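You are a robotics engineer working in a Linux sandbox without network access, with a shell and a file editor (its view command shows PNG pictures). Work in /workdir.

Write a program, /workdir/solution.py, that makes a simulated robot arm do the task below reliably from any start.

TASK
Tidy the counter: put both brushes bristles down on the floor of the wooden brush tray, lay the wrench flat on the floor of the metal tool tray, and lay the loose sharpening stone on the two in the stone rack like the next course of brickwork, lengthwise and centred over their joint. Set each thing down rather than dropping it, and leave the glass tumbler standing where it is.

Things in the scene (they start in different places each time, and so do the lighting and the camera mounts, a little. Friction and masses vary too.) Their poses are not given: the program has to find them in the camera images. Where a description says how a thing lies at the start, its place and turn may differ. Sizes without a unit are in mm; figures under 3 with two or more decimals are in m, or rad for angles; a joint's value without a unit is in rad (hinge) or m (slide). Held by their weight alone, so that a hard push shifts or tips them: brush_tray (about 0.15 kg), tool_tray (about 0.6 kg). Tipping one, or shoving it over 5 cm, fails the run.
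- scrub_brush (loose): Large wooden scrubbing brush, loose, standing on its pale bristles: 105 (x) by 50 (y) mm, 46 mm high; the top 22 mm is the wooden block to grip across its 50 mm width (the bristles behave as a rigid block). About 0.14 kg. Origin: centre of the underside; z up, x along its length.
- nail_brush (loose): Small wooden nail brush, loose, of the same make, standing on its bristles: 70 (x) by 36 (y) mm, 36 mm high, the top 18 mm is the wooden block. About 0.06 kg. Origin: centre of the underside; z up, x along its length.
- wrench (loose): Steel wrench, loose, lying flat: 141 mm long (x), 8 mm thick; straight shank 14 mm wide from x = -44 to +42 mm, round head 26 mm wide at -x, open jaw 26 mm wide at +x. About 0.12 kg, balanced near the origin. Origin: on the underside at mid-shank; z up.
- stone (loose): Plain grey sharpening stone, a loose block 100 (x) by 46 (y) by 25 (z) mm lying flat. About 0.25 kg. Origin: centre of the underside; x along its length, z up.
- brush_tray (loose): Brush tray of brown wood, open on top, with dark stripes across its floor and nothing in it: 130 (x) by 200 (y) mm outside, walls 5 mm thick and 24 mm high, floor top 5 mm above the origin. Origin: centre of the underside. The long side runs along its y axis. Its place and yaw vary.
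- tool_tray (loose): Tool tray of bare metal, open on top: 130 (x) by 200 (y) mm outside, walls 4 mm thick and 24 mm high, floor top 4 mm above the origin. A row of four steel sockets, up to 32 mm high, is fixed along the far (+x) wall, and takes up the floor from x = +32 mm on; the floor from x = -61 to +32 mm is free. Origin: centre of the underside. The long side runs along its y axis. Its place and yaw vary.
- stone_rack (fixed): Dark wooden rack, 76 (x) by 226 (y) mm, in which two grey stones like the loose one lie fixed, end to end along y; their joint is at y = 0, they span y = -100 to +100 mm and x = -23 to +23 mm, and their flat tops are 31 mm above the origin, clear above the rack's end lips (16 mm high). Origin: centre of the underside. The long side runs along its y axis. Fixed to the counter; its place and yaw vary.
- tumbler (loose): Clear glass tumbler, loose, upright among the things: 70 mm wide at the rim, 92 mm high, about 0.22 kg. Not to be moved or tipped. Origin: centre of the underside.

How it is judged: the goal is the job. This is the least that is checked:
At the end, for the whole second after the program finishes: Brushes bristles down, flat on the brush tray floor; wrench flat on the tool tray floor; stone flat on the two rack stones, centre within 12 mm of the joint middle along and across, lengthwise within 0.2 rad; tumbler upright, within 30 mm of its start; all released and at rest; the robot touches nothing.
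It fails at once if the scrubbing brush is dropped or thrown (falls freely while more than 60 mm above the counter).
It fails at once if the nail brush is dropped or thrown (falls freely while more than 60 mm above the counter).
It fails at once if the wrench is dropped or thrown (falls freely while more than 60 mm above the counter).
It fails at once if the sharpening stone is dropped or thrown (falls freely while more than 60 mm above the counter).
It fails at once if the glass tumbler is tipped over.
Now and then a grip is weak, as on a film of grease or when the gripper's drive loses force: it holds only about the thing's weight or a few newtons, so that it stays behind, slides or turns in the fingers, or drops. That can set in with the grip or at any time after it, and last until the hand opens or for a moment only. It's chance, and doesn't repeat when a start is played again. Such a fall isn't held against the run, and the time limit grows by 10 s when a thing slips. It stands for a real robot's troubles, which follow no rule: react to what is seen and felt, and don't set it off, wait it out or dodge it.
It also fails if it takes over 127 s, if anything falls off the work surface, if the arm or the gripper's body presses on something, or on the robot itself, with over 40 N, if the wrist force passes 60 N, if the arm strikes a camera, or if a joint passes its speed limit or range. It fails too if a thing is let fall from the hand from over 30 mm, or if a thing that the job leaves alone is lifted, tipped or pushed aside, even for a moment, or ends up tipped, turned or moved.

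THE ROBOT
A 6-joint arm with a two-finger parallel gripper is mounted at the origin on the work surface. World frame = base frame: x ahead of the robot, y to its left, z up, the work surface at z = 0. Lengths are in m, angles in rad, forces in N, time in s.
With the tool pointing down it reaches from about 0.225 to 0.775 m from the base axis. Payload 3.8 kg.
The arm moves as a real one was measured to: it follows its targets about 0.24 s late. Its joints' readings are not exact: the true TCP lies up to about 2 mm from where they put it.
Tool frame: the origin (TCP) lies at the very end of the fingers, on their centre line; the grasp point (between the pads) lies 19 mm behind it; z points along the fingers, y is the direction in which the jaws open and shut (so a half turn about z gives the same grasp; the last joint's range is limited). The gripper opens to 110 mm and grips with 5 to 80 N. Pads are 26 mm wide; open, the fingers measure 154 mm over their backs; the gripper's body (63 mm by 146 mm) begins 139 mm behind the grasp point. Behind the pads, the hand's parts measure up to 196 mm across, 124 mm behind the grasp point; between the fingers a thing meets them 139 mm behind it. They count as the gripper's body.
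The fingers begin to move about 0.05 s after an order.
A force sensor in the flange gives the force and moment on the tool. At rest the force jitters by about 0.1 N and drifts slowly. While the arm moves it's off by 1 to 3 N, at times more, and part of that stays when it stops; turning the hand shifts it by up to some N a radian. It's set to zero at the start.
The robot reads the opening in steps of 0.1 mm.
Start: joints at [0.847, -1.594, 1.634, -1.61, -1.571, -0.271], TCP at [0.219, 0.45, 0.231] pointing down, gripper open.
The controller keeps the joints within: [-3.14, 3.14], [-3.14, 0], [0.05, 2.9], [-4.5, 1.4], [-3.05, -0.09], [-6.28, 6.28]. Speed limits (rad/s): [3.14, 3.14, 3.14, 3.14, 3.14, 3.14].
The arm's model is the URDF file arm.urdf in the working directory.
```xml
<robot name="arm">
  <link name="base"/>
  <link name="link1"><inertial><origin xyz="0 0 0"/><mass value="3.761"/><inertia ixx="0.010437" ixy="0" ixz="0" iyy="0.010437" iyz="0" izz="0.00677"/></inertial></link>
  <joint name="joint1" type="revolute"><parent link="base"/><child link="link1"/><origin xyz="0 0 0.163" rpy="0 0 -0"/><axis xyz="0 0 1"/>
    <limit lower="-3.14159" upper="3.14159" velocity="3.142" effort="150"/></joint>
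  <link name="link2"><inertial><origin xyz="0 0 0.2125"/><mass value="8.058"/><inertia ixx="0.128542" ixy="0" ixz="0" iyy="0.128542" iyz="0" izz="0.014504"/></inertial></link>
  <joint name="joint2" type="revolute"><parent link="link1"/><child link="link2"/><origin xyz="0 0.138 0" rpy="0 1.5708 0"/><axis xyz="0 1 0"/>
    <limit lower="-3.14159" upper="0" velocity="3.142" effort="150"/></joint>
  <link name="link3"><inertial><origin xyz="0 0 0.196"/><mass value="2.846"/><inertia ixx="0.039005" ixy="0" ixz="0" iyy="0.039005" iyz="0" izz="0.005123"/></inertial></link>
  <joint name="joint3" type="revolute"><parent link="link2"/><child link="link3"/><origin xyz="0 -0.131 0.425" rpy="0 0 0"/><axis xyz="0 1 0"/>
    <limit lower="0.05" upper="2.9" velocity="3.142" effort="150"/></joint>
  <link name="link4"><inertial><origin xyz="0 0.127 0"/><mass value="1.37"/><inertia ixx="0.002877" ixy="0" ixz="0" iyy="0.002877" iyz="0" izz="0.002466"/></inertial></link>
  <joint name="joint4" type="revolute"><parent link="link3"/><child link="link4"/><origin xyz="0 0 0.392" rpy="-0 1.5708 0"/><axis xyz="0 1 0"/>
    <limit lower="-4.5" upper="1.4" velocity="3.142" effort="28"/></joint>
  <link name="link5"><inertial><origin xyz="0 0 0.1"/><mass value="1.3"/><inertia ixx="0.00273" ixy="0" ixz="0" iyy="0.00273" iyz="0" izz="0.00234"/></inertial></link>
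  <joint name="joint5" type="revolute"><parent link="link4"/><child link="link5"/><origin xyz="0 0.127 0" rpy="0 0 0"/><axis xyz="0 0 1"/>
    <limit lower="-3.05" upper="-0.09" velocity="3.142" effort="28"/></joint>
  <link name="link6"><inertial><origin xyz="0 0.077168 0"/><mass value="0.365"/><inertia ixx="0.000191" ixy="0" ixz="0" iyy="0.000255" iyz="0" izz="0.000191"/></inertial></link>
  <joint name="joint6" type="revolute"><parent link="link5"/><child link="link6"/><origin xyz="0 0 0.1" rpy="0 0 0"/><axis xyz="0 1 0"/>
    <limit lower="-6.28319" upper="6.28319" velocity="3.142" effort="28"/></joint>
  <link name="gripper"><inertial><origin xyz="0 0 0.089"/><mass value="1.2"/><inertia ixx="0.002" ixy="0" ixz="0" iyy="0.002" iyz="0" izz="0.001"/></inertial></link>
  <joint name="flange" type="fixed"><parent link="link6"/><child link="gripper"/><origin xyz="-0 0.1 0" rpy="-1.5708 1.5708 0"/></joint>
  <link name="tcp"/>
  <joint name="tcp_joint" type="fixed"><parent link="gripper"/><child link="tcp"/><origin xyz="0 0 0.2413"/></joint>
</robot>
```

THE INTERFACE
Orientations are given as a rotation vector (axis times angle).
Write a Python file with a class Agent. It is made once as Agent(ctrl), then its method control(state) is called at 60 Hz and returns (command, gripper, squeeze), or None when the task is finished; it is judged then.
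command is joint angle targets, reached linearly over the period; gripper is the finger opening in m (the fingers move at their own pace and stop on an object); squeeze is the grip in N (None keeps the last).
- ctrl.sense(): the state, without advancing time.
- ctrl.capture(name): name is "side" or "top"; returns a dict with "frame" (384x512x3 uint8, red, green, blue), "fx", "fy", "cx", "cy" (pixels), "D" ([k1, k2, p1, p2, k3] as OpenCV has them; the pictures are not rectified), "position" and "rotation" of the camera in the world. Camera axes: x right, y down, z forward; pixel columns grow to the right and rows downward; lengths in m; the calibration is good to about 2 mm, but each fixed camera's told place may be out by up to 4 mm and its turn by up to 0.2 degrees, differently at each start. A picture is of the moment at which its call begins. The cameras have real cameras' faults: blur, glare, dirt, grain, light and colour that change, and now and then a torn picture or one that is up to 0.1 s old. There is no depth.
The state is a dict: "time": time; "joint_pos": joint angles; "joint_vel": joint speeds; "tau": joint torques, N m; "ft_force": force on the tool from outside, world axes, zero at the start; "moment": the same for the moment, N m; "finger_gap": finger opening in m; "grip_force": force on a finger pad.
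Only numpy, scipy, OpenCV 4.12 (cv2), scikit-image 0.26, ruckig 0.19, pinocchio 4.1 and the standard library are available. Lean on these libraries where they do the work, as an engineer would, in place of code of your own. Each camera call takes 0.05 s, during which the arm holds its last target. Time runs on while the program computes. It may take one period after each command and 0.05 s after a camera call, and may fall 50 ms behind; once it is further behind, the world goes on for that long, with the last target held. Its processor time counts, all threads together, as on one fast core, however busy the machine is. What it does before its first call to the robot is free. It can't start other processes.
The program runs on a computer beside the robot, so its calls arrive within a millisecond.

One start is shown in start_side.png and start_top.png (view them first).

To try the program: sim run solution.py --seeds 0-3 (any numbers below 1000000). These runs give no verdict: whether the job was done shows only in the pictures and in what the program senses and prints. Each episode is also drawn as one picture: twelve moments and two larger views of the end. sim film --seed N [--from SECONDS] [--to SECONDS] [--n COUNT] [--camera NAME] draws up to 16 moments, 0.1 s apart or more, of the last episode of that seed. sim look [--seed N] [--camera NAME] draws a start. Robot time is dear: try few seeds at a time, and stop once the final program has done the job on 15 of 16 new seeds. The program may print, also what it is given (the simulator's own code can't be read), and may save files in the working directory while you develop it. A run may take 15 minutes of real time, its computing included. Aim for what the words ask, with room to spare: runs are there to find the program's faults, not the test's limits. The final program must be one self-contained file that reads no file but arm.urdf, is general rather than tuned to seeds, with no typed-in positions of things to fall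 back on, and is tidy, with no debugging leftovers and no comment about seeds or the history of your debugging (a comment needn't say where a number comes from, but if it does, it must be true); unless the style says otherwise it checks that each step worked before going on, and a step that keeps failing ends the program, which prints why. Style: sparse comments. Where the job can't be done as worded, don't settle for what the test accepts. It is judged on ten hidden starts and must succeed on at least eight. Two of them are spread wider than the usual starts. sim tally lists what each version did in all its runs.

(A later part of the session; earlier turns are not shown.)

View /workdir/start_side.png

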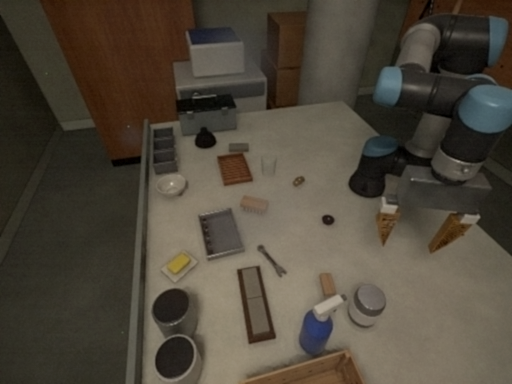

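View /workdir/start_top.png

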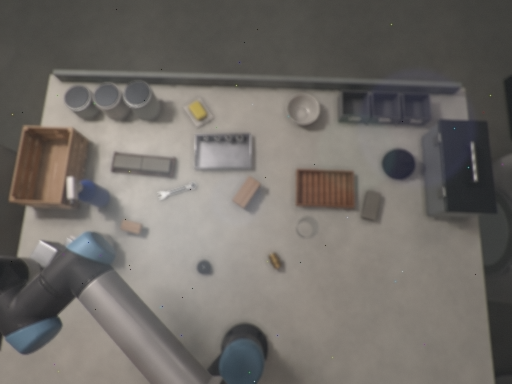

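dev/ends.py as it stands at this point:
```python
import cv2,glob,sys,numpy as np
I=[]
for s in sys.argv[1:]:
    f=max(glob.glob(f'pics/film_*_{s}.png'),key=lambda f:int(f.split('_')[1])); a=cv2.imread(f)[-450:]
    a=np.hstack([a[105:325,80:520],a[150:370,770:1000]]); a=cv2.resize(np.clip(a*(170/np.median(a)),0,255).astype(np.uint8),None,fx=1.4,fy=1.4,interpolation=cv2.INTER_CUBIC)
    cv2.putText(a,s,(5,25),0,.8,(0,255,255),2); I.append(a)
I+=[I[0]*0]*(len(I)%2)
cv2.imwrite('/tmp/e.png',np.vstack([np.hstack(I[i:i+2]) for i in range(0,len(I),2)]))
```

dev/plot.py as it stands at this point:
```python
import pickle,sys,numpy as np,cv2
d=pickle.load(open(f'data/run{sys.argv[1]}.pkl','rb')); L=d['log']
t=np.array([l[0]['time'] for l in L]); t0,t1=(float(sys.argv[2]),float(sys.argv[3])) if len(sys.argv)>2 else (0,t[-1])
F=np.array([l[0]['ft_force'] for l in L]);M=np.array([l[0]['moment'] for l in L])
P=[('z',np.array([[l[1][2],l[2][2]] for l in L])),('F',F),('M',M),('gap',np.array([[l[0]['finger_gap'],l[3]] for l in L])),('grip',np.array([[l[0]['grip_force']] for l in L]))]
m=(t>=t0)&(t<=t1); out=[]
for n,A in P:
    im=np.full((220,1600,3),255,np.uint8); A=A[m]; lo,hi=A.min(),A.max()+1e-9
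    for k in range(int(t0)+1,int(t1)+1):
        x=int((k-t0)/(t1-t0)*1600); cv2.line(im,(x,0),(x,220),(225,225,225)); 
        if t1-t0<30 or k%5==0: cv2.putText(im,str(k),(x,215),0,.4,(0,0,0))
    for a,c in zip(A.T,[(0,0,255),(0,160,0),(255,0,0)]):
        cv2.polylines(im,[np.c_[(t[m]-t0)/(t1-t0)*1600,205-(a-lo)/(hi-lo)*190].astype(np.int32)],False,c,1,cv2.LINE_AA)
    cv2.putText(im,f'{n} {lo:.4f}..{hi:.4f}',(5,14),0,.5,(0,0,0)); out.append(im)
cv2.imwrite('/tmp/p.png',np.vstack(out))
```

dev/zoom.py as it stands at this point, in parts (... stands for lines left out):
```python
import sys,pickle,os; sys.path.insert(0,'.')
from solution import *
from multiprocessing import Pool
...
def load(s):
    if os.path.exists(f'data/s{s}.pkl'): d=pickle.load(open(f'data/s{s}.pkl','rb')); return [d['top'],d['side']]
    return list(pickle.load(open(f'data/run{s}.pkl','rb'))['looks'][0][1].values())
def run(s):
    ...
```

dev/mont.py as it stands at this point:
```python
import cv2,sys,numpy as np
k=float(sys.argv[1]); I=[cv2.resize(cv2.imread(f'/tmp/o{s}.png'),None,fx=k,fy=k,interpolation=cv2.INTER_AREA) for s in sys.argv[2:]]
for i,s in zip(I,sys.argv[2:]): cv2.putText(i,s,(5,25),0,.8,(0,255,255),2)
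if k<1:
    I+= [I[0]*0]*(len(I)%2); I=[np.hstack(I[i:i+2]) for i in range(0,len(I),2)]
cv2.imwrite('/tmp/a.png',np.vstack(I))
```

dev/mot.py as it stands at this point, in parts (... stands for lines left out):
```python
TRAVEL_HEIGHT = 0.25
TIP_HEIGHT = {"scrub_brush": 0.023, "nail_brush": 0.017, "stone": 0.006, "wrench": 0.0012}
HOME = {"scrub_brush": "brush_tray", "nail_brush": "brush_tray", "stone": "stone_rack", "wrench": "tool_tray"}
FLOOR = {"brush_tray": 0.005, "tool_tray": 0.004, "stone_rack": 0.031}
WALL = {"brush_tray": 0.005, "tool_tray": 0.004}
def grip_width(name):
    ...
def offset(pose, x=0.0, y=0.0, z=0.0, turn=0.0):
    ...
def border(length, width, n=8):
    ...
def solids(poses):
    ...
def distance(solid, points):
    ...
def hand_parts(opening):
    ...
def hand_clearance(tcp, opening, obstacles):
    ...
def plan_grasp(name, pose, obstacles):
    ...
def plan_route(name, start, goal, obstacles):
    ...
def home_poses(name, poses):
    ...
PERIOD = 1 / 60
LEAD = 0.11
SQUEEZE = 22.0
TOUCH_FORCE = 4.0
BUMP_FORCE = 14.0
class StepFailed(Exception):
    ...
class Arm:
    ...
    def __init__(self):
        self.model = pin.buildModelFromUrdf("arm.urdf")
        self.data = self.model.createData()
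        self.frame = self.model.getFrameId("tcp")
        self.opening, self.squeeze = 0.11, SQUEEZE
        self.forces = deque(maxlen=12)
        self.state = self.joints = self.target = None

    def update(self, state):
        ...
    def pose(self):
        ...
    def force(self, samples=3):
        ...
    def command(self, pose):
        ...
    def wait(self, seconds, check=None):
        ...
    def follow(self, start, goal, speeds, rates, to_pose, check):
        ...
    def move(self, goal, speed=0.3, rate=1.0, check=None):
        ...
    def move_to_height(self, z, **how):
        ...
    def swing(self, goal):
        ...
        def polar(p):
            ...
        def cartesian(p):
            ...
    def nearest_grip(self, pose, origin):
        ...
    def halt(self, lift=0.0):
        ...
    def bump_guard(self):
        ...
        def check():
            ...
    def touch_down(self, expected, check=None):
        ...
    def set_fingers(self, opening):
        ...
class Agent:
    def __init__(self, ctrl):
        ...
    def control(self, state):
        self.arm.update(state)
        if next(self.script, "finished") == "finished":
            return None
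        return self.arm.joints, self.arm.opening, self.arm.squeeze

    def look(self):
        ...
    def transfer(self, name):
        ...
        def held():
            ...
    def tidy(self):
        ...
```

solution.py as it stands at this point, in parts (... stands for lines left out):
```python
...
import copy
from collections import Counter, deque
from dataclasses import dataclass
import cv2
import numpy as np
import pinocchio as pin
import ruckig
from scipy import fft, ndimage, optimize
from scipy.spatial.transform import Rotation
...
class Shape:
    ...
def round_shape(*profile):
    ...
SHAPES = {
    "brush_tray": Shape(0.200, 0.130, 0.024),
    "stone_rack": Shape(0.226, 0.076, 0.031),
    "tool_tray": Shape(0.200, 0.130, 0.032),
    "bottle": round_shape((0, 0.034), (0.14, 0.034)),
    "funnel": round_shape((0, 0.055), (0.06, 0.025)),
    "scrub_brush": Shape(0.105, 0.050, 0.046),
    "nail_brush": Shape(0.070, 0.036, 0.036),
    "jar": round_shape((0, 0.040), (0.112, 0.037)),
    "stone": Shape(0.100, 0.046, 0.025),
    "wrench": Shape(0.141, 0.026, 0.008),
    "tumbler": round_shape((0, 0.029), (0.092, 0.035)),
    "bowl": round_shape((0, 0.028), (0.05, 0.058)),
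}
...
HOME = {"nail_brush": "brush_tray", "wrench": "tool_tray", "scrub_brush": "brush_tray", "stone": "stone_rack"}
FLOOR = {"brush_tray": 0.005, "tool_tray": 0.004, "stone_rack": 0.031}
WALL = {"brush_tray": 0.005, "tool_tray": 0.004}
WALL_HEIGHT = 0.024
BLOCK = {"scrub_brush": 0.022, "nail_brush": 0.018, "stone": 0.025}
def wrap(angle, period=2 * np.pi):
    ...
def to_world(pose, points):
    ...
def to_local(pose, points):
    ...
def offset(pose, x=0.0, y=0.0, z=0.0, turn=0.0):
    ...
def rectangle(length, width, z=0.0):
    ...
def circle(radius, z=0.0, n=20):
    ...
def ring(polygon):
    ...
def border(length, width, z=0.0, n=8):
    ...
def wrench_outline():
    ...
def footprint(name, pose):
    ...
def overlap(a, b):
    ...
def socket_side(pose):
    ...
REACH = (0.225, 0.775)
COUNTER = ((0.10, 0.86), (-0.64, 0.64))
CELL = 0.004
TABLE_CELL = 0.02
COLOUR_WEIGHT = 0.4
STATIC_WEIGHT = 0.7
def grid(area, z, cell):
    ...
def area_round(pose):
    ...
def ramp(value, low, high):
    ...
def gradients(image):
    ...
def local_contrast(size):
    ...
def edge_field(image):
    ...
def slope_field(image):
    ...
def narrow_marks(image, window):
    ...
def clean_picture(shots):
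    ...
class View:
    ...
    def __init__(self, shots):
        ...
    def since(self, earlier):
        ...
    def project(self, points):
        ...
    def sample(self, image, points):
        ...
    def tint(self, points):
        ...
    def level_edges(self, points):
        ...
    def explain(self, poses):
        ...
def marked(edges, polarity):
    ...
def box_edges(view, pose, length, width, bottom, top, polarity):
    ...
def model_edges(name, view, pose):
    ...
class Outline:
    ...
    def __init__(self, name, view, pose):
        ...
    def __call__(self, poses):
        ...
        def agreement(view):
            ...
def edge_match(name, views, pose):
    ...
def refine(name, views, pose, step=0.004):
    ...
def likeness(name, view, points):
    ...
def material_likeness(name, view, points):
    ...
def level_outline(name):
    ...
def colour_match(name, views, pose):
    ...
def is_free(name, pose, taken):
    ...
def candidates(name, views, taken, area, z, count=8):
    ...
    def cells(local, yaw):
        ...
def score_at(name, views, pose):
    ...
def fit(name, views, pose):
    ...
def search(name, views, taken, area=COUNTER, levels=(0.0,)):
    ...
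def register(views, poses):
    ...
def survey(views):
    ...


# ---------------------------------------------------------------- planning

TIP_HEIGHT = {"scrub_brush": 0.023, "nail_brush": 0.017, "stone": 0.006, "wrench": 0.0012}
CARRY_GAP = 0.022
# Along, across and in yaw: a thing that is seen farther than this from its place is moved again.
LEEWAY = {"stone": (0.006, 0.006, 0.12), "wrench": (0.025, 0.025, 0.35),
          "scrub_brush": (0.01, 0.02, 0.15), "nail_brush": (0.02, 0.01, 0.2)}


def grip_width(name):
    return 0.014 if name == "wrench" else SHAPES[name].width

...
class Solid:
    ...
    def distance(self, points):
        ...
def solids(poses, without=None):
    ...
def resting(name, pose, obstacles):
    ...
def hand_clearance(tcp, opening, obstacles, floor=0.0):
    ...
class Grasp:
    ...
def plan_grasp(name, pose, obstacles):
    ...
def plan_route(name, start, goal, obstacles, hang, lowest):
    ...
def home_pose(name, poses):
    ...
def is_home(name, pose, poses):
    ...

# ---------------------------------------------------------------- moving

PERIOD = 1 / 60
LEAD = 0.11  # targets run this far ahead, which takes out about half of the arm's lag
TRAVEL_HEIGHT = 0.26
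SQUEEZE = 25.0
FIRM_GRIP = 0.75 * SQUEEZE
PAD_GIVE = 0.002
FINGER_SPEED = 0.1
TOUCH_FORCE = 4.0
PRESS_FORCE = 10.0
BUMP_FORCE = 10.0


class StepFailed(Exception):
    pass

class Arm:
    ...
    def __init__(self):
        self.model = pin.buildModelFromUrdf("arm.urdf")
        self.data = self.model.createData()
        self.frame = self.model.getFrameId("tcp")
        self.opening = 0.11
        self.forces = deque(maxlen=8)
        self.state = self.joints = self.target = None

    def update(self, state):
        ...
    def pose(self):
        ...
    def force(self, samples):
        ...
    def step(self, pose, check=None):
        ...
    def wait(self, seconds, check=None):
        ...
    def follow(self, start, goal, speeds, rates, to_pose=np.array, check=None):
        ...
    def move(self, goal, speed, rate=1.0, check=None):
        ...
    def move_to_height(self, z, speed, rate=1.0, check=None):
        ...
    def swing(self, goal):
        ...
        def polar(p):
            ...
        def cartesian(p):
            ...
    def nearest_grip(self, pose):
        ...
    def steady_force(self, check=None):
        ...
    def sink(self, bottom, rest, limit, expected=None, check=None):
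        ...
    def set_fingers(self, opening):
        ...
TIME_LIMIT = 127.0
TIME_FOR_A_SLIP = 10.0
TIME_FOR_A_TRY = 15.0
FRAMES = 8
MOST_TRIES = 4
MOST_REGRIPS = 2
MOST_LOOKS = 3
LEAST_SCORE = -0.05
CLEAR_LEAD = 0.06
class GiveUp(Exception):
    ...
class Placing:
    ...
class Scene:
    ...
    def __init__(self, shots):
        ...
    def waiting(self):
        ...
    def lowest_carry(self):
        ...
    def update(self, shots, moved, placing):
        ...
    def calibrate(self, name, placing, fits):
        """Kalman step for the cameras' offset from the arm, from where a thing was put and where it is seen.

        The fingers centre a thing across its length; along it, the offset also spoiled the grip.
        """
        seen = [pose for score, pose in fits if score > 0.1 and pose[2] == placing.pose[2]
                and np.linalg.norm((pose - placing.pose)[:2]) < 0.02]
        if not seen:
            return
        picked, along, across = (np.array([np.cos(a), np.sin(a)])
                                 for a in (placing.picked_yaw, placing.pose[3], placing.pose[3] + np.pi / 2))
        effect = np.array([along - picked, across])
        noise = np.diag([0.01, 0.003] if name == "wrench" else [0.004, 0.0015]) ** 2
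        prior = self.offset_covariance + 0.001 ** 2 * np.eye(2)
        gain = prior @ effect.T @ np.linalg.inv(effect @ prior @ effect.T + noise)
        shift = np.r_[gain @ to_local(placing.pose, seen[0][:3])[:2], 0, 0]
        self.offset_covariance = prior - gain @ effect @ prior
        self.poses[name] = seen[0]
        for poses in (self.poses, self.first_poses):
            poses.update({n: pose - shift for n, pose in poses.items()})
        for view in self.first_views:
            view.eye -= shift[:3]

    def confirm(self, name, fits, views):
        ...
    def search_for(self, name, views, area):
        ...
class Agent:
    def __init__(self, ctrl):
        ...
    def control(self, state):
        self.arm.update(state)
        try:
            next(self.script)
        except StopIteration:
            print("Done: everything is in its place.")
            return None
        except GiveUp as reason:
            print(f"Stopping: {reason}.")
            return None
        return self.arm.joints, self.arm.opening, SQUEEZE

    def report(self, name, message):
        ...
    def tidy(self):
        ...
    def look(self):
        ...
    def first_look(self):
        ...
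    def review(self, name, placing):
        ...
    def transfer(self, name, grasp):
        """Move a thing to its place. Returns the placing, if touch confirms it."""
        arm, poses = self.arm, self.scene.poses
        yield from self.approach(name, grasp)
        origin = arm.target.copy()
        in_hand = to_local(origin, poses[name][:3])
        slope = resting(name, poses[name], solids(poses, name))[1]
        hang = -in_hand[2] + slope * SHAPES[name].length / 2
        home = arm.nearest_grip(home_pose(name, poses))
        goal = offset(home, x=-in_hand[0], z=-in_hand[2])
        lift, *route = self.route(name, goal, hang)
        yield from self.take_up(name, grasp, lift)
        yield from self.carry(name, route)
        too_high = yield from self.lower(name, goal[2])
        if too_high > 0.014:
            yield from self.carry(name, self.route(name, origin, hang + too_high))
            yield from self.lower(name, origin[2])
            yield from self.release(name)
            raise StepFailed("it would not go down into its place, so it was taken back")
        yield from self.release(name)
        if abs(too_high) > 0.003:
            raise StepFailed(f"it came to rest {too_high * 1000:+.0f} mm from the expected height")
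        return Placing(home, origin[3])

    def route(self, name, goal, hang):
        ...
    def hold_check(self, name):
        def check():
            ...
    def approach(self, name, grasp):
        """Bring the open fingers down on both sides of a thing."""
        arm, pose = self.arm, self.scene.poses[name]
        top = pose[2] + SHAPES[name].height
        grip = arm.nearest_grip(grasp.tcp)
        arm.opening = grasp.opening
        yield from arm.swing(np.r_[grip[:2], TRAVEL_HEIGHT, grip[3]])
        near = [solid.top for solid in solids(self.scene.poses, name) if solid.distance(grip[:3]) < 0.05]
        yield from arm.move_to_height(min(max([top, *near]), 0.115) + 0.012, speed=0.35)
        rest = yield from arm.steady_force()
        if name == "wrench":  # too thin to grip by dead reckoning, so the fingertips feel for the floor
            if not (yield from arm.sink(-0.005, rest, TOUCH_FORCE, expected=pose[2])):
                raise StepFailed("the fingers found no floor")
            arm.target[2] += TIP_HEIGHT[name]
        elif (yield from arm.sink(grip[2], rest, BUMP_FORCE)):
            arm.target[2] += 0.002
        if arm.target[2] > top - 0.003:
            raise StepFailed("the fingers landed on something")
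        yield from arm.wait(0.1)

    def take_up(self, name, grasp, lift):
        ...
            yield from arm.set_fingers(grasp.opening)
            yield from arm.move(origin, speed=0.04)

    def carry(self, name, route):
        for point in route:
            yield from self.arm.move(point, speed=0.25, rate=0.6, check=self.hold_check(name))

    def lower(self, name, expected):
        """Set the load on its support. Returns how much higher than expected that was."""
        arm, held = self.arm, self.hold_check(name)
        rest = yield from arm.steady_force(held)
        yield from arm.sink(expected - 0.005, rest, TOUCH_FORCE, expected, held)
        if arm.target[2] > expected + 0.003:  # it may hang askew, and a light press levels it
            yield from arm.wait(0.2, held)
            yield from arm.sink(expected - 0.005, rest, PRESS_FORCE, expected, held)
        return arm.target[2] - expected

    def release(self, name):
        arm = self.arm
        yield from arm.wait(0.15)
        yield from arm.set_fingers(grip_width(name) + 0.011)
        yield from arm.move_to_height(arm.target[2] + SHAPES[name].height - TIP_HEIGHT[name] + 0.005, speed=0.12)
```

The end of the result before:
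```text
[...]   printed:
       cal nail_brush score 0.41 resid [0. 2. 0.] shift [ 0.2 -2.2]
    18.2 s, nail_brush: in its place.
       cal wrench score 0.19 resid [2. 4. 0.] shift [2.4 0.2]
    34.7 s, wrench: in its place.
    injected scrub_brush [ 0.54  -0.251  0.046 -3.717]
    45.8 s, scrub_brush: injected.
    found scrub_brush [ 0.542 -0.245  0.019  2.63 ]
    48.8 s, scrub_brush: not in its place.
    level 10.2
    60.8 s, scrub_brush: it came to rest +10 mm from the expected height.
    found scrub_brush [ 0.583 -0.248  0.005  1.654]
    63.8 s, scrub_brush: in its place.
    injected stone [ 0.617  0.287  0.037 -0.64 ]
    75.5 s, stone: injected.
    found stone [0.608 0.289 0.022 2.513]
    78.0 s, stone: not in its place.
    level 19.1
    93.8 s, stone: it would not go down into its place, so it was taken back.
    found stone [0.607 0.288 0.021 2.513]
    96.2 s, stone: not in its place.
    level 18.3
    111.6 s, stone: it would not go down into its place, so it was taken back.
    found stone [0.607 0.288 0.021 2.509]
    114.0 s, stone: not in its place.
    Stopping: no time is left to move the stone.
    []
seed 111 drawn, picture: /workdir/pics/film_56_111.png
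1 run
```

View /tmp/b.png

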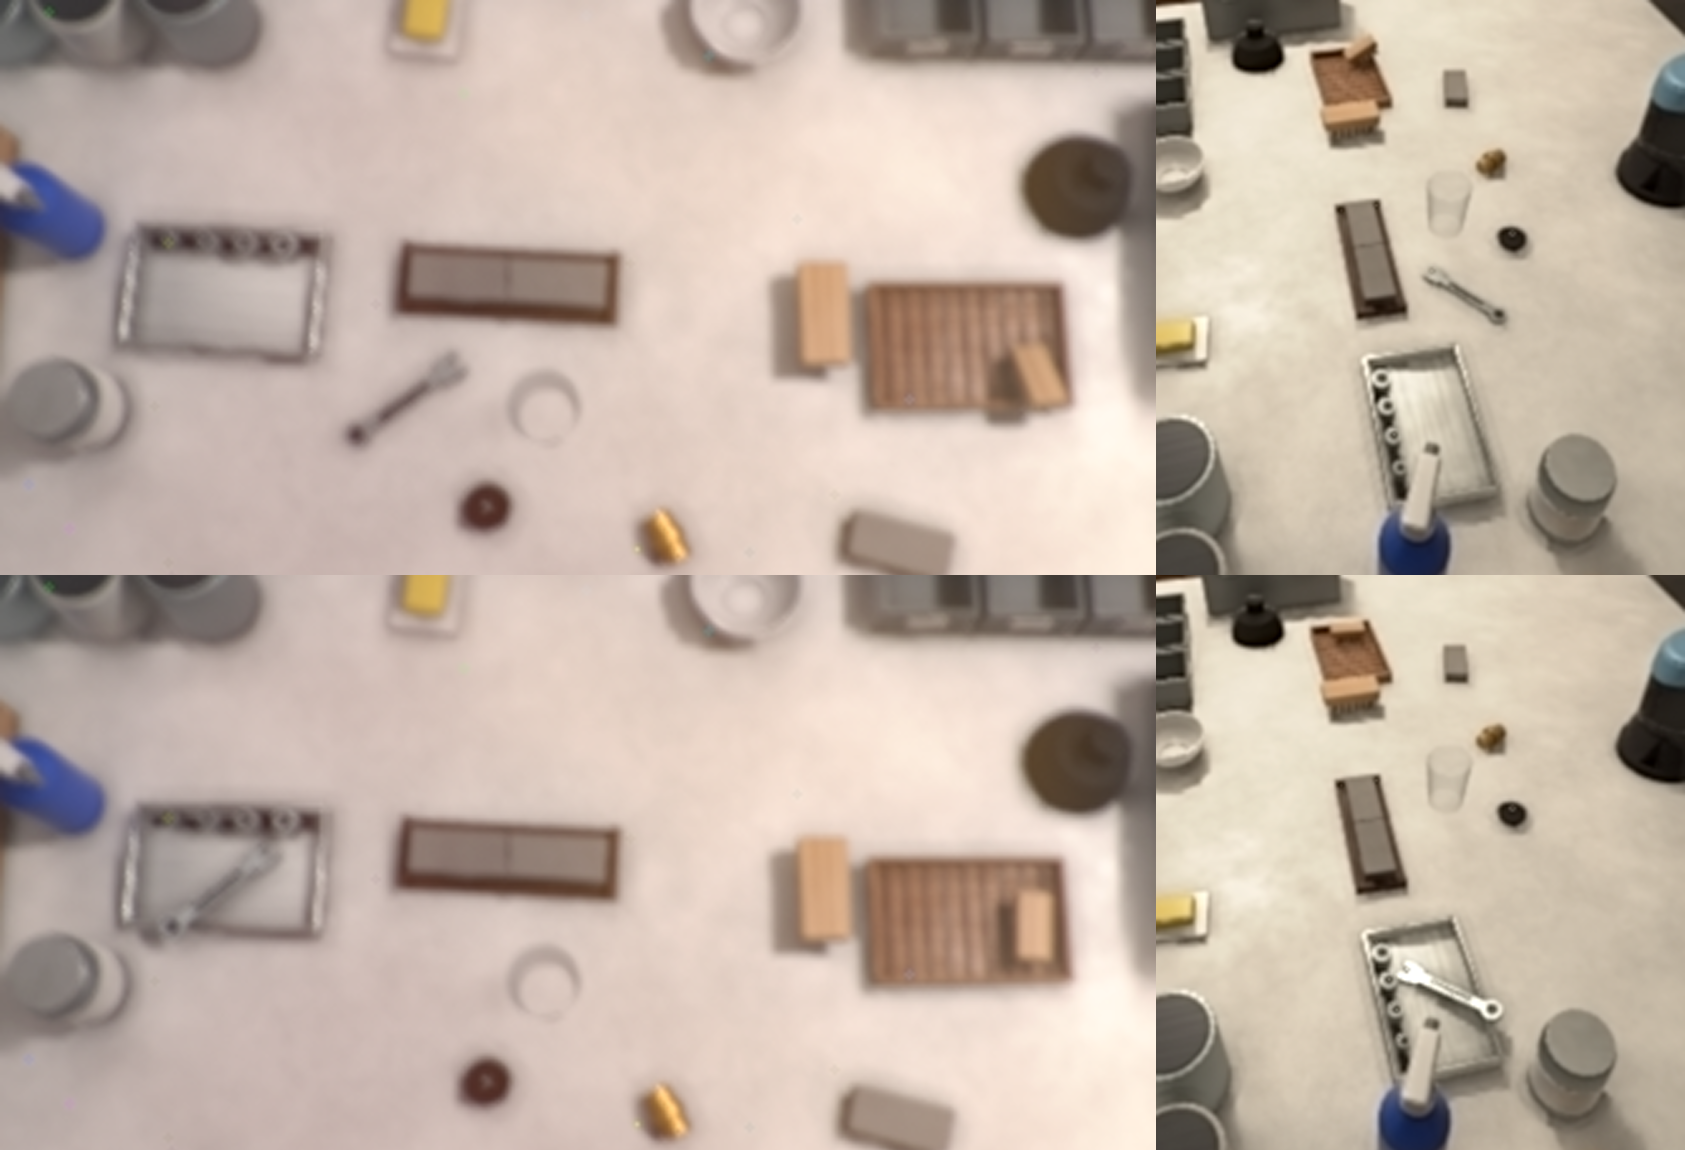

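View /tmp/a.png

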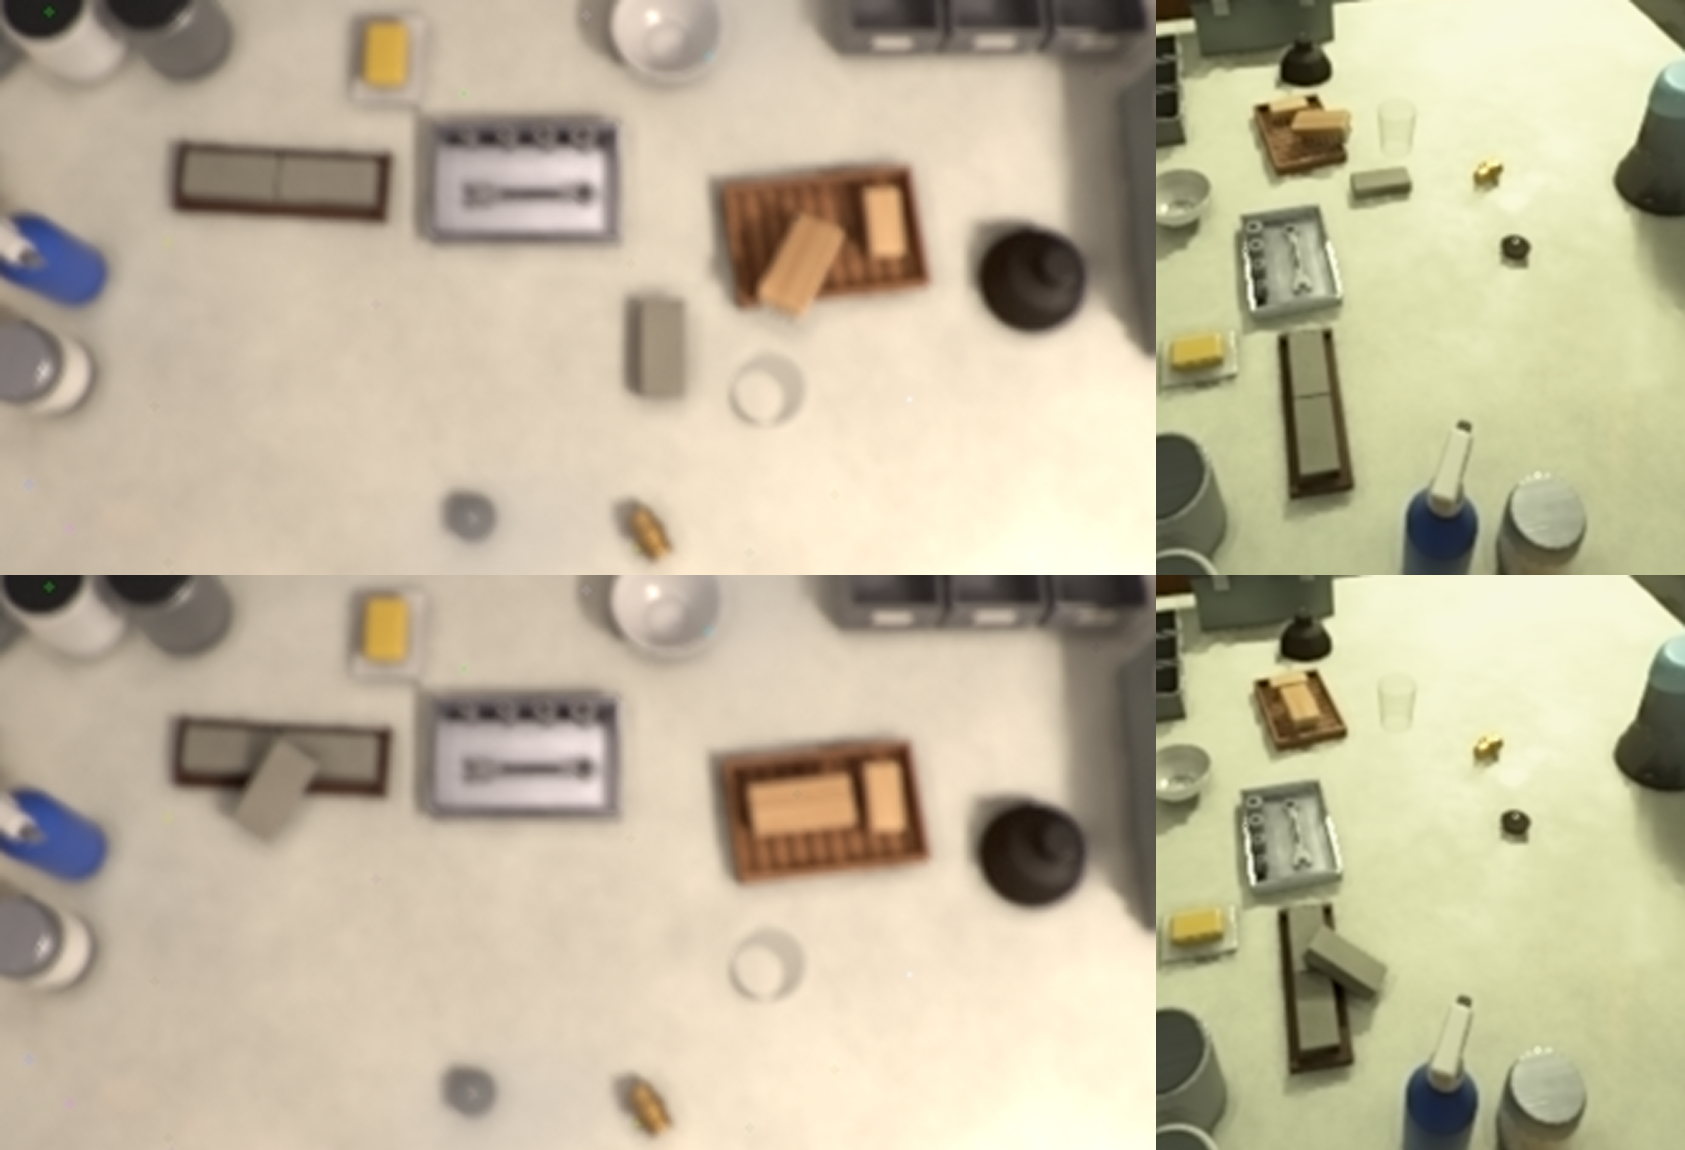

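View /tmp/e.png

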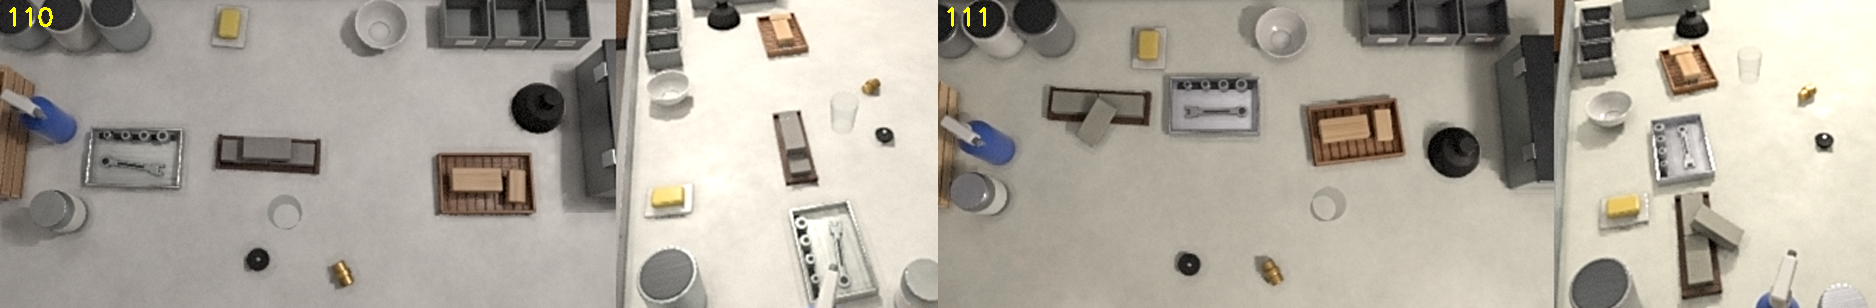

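```bash
cd /workdir; cat > dev/stone.py <<'E'
import sys,pickle,os; sys.path.insert(0,'.')
from solution import *
from multiprocessing import Pool
np.set_printoptions(precision=1,suppress=True)
def run(a):
    s,i=a.split(':'); d=pickle.load(open(f'data/run{s}.pkl','rb')); S=Scene(d['looks'][0][1].values()); sh=list(d['looks'][int(i)][1].values())
    V=[View(x) for x in sh]
    for v,f in zip(V,S.first_views): v.eye=f.eye
    h=home_pose('stone',S.poses); F,W=S.search_for('stone',V,area_round(h)); p=F[0][1]; out=[]; txt=f'{a} {to_local(h,p[:3])[:2]*1000}'
    for v,w,x in zip(V,W,sh):
        ys=np.arange(-.014,.0141,.002); o=Outline('stone',w,p); o2=Outline('stone',v,p); al=to_local(h,p[:3])[0]
        txt+='\n   '+' '.join('%3d'%(100*o(offset(h,x=al,y=y))) for y in ys)+'  |'+' '.join('%3d'%(100*o2(offset(h,x=al,y=y))) for y in ys)
        H=36;k=450/72;c=v.project(h[None,:3])[0].round().astype(int); im=clean_picture(x)[c[1]-H:c[1]+H,c[0]-H:c[0]+H,::-1]
        im=cv2.resize(np.clip(im*190/np.median(im),0,255).astype(np.uint8),(450,450),interpolation=cv2.INTER_CUBIC)
        for n,q,col in (('stone',p,(0,0,255)),('stone_rack',S.poses['stone_rack'],(255,100,0))):
          for uv in v.project(to_world(q,Outline(n,v,q).points)): cv2.circle(im,tuple(map(int,((uv-c+H+.5)*k-.5).round())),1,col,-1)
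        out.append(im)
    im=np.hstack(out); cv2.putText(im,a,(5,20),0,.7,(0,150,0),2); return im,txt
R=Pool(4).map(run,sys.argv[1:]); I=[r[0] for r in R]; I+=[I[0]*0]*(-len(I)%2); print('\n'.join(r[1] for r in R))
cv2.imwrite('/tmp/a.png',np.vstack([np.hstack(I[i:i+2]) for i in range(0,len(I),2)]))
E
OMP_NUM_THREADS=1 python dev/stone.py 110:5 110:6 104:5 104:6 106:4 107:3 109:5 108:4
```

View /tmp/a.png

```text
110:5 [-2.4  9.4]
     3   4   5   3   1   1   1   3   8  16  22  29  33  28  17  |  5   6   6   5   4   5   8  14  23  35  47  59  60  44  24
     1   2   2   0  -1   2  10  15  18  19  18  15  12  10   9  |  2   6  10  15  21  27  29  27  25  22  19  16  13  11  10
110:6 [ 0.2 -5.5]
    10  13  17  20  22  23  21  17  14  11   6  -1  -6  -3   0  | 12  15  18  22  24  26  27  28  29  30  30  27  20  12   6
     6  11  17  22  25  24  20  12   4   0   0   1   3   4   5  |  7  15  25  38  48  49  39  24  11   3   0   1   3   5   6
104:5 [-0.7  6.5]
     1   3   3   4   4   5   7  10  15  20  26  24  19  13  10  |  2   3   4   4   5   7  11  17  25  35  43  49  49  40  26
    -3   0   0  -2  -4   0   8  14  19  23  23  21  18  15  13  | -2   3  10  16  21  23  25  25  25  25  24  21  18  15  13
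104:6 [-0.1 -2. ]
     2   4   7  11  14  15  16  17  17  18  19  15   9   3   4  |  2   5   8  11  15  18  20  24  28  32  37  40  39  31  20
     0   5   9  11  16  21  24  20  13   9   7   7   9  10  10  |  0   8  18  31  41  45  41  30  19  12   8   8   9  10  11
106:4 [0.8 3.5]
     4   7  10  12  14  16  17  18  17  16  15  14  13   9   5  |  4   7  10  12  14  17  20  22  24  27  30  32  33  34  30
    -1  -2  -4  -5  -3   2  11  18  23  24  21  13   2  -2  -5  |  0  -1  -3  -3   0   8  26  46  58  54  37  18   5  -1  -3
107:3 [ 4.  -1.6]
     0   3   7  11  16  19  22  23  24  25  21  15   9   6   7  |  0   4   7  12  16  20  24  27  30  34  40  44  44  38  26
    -6  -1   0   2   5   9  10   8   5   2   0   0   0   0   1  | -2   5  14  21  25  25  21  16  10   5   1   0   0   0   1
109:5 [-0.   0.5]
    -2  -1   0   3   8  13  19  26  34  39  33  21  11   8   9  |  0   0   1   4   9  15  22  30  41  52  58  56  46  30  17
     2   2   0  -1   5  18  26  24  15   7   3   3   4   5   7  |  3   6  12  22  33  41  40  31  18   7   3   4   6   8   9
108:4 [-0.5 -0.5]
     5   7  10  13  16  18  19  18  15  12   9   3  -1  -2   0  |  5   8  10  13  17  20  23  25  26  27  27  28  28  28  23
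    -3  -3  -1   4  11  17  22  26  24  18   8   2   0  -1   0  | -2  -1   1   9  21  35  47  50  42  27  13   5   1   0   0
```

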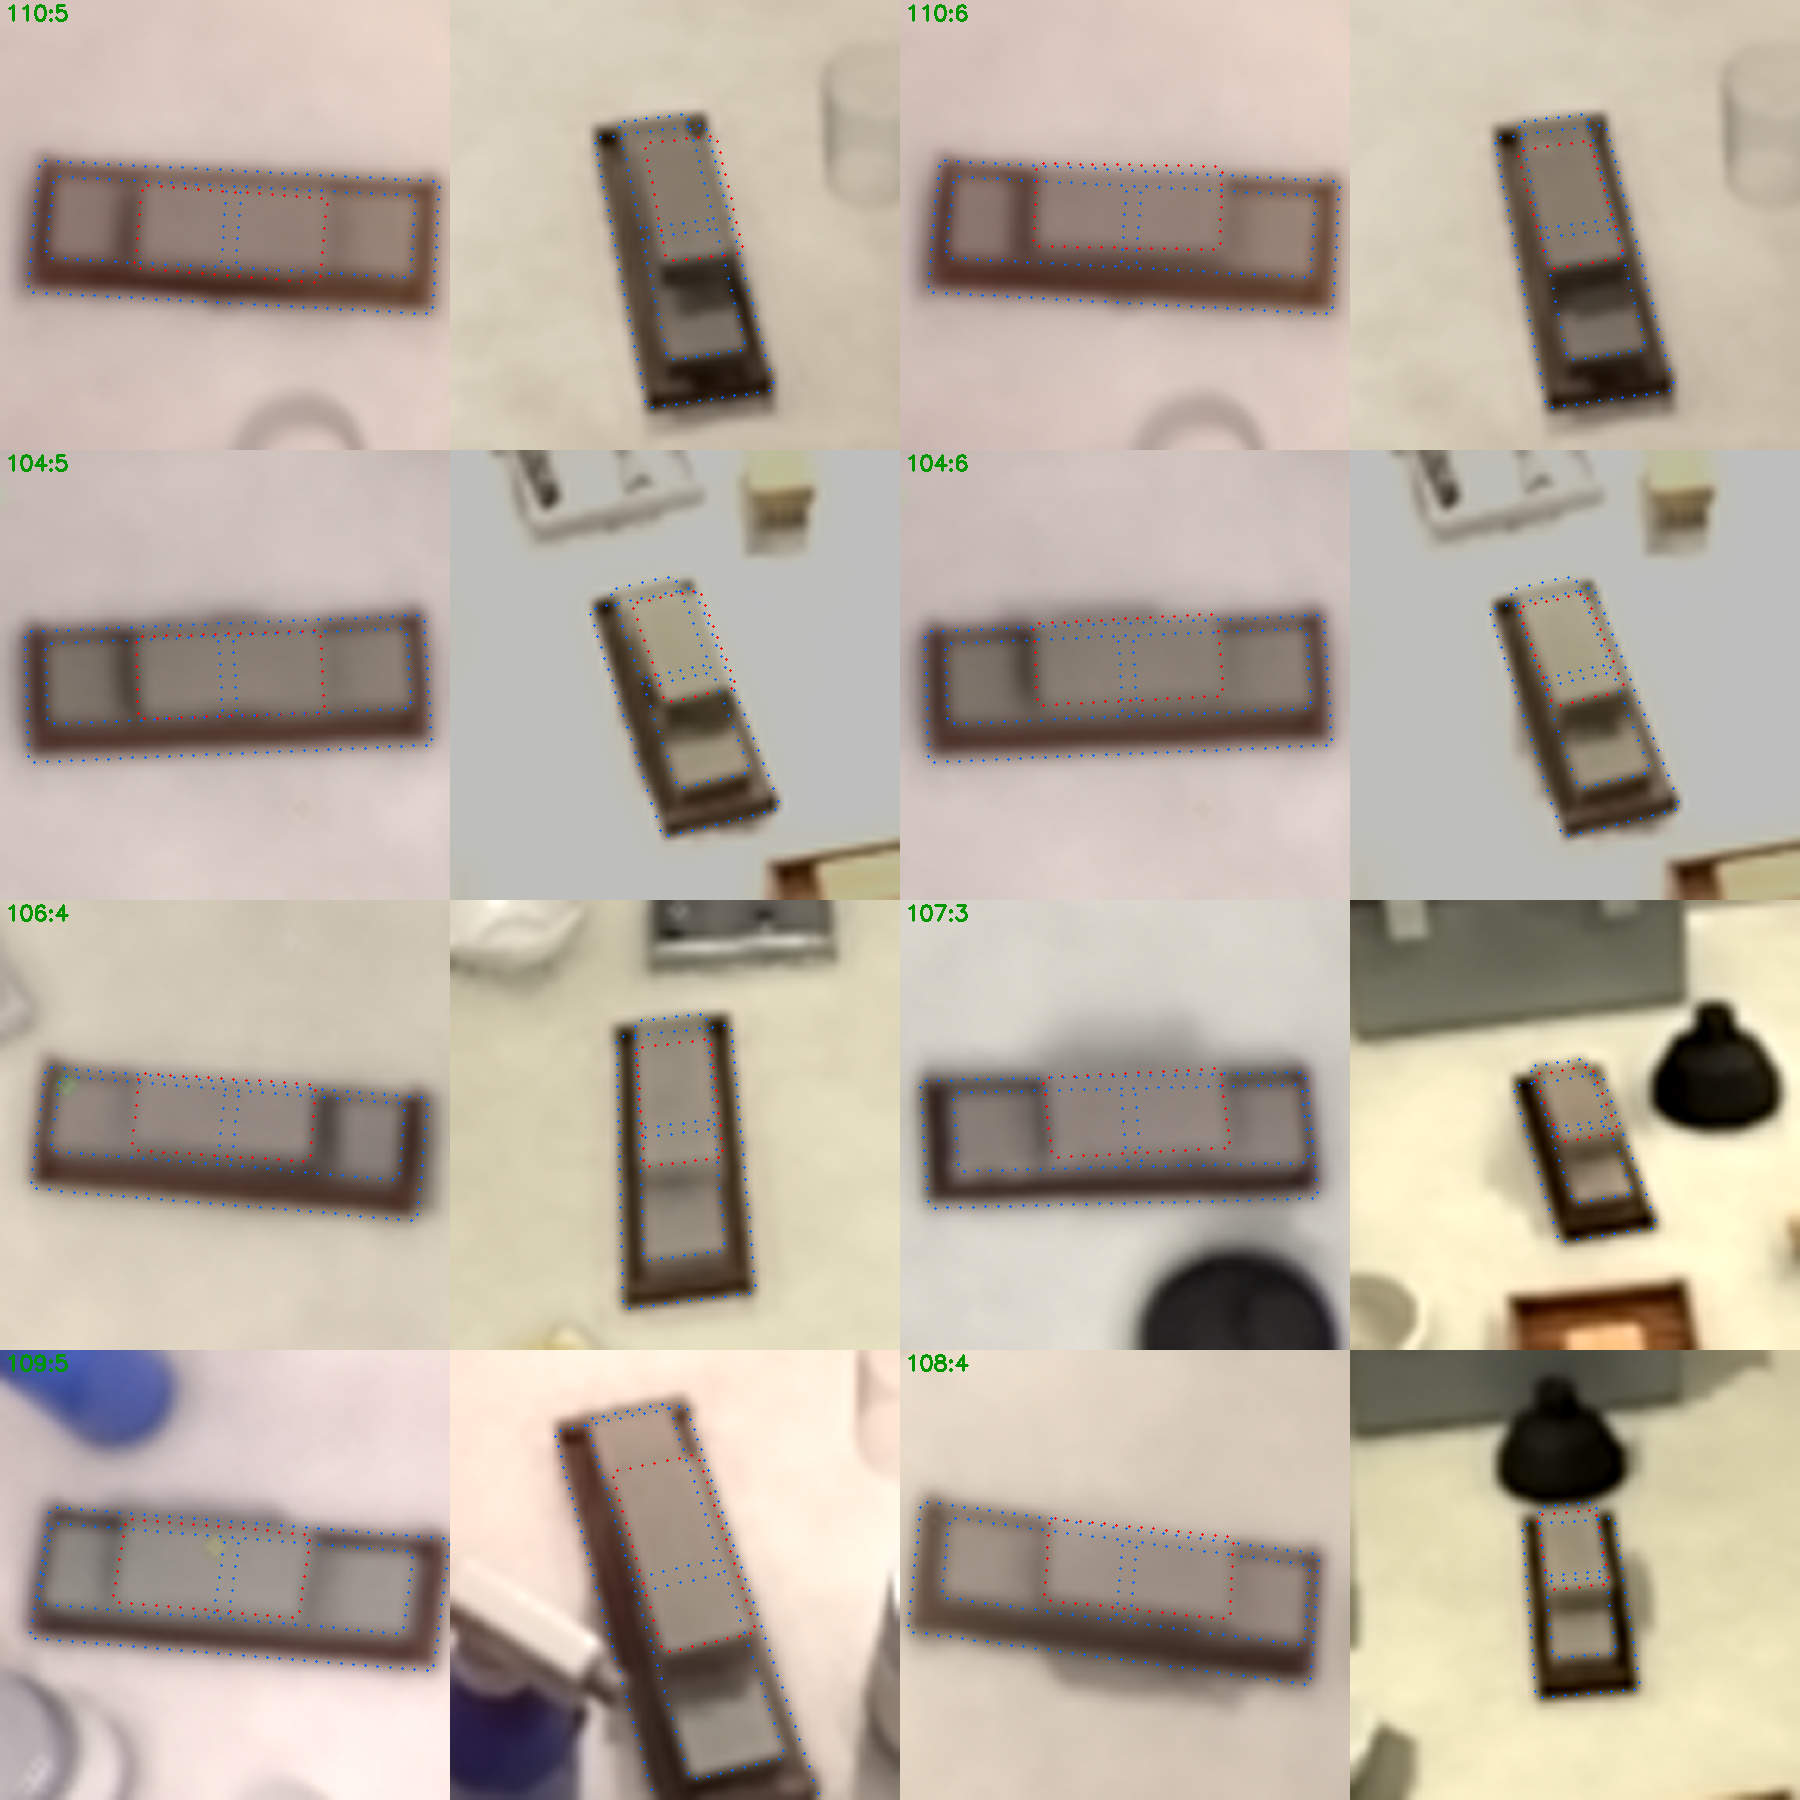

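```bash
cd /workdir; python - <<'E'
s=open('solution.py').read()
s=s.replace('''np.diag([0.01, 0.003] if name == "wrench" else [0.004, 0.0015]) ** 2''','''np.diag({"wrench": (0.01, 0.003), "stone": (0.004, 0.003)}.get(name, (0.004, 0.0015))) ** 2''').replace("0.001 ** 2 * np.eye(2)","0.002 ** 2 * np.eye(2)")
s=s.replace('"stone": (0.006, 0.006, 0.12)','"stone": (0.006, 0.007, 0.12)')
s=s.replace("        self.opening = 0.11\n","        self.opening, self.squeeze = 0.11, SQUEEZE\n").replace("self.arm.opening, SQUEEZE\n","self.arm.opening, self.arm.squeeze\n")
s=s.replace("PRESS_FORCE = 10.0","PRESS_FORCE = 7.0").replace("FIRM_GRIP =","LIGHT_SQUEEZE = 8.0\nFIRM_GRIP =")
s=s.replace('''        hang = -in_hand[2] + slope * SHAPES[name].length / 2
''','''        droop = slope * SHAPES[name].length / 2
        hang = droop - in_hand[2]
''')
s=s.replace('''        too_high = yield from self.lower(name, goal[2])
        if too_high > 0.014:
''','''        too_high = yield from self.lower(name, goal[2])
        if arm.target[2] - goal[2] > min(0.014 + droop, 0.028):
''')
s=s.replace('''raise StepFailed(f"it came to rest {too_high * 1000:+.0f} mm from the expected height")''','''raise StepFailed(f"its support was felt {too_high * 1000:+.0f} mm from the expected height")''')
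a=s.index("    def lower"); b=s.index("    def release")
s=s[:a]+'''    def lower(self, name, expected):
        """Set the load on its support. Returns how much higher than expected it first touched."""
        arm, held = self.arm, self.hold_check(name)
        rest = yield from arm.steady_force(held)
        yield from arm.sink(expected - 0.005, rest, TOUCH_FORCE, expected, held)
        too_high = arm.target[2] - expected
        if too_high > 0.003:  # it may hang askew; in a light grip, a press turns it level
            arm.squeeze = LIGHT_SQUEEZE
            yield from arm.wait(0.25, held)
            yield from arm.sink(expected, rest, PRESS_FORCE, expected, held)
            arm.squeeze = SQUEEZE
        return too_high

'''+s[b:]
s=s.replace("        arm.opening = grasp.opening\n","        arm.opening, arm.squeeze = grasp.opening, SQUEEZE\n")
open('solution.py','w').write(s)
E
t(){ (cat solution.py dev/dbg.py; echo "PLAN=$2"; cat dev/inject.py) > dev/injected.py; sim run dev/injected.py --seeds $1 | cut -c1-200; mv data/r_*.pkl data/run$1.pkl; }
t 111 "{'nail_brush':(-.16,0.05,.5),'stone':(-.035,0,1.0)}"; python dev/ends.py 111; python dev/plot.py 111 75 100
```

View /tmp/e.png

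View /tmp/p.png

```text
seed 111: ran (104.8 s, 10.33 s of it while the program computed)
  peaks (forces smoothed over 0.04 s; joint_speed as a share of its limit): {'wrist_N': 31.34, 'joint_speed': 0.57}
  printed:
    injected nail_brush [ 0.436 -0.29   0.016 -2.546]
    13.4 s, nail_brush: injected.
    found nail_brush [ 0.437 -0.287  0.     0.712]
    16.6 s, nail_brush: not in its place.
    OVERRIDE nail_brush [ 0.596 -0.34   0.005 -3.046] [ 0.593 -0.345  0.005  0.   ] 0.43221256 0.2897295
       cal nail_brush score 0.43 resid [3. 4. 0.] shift [-0.9 -3.5]
    31.6 s, nail_brush: in its place.
    37.2 s, wrench: the fingers landed on something.
    found wrench [ 0.305 -0.325  0.     0.111]
    40.5 s, wrench: not in its place.
       cal wrench score 0.22 resid [3. 4. 0.] shift [2.9 0.2]
    57.4 s, wrench: in its place.
    OVERRIDE scrub_brush [ 0.586 -0.249  0.005 -4.617] [ 0.583 -0.242  0.005  1.606] 0.45115295 0.2718484
       cal scrub_brush score 0.45 resid [7. 2. 0.] shift [-1.9  2.9]
    73.7 s, scrub_brush: in its place.
    injected stone [ 0.62   0.285  0.037 -0.64 ]
    84.7 s, stone: injected.
    found stone [0.61  0.285 0.021 2.503]
    87.1 s, stone: not in its place.
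    weak 97.05 7.7168867841828614 0.04565
    level 20.4
    98.6 s, stone: its support was felt +20 mm from the expected height.
    found stone [0.659 0.282 0.031 1.508]
    101.0 s, stone: in its place.
    Done: everything is in its place.
    []
seed 111 drawn, picture: /workdir/pics/film_57_111.png
1 run
```

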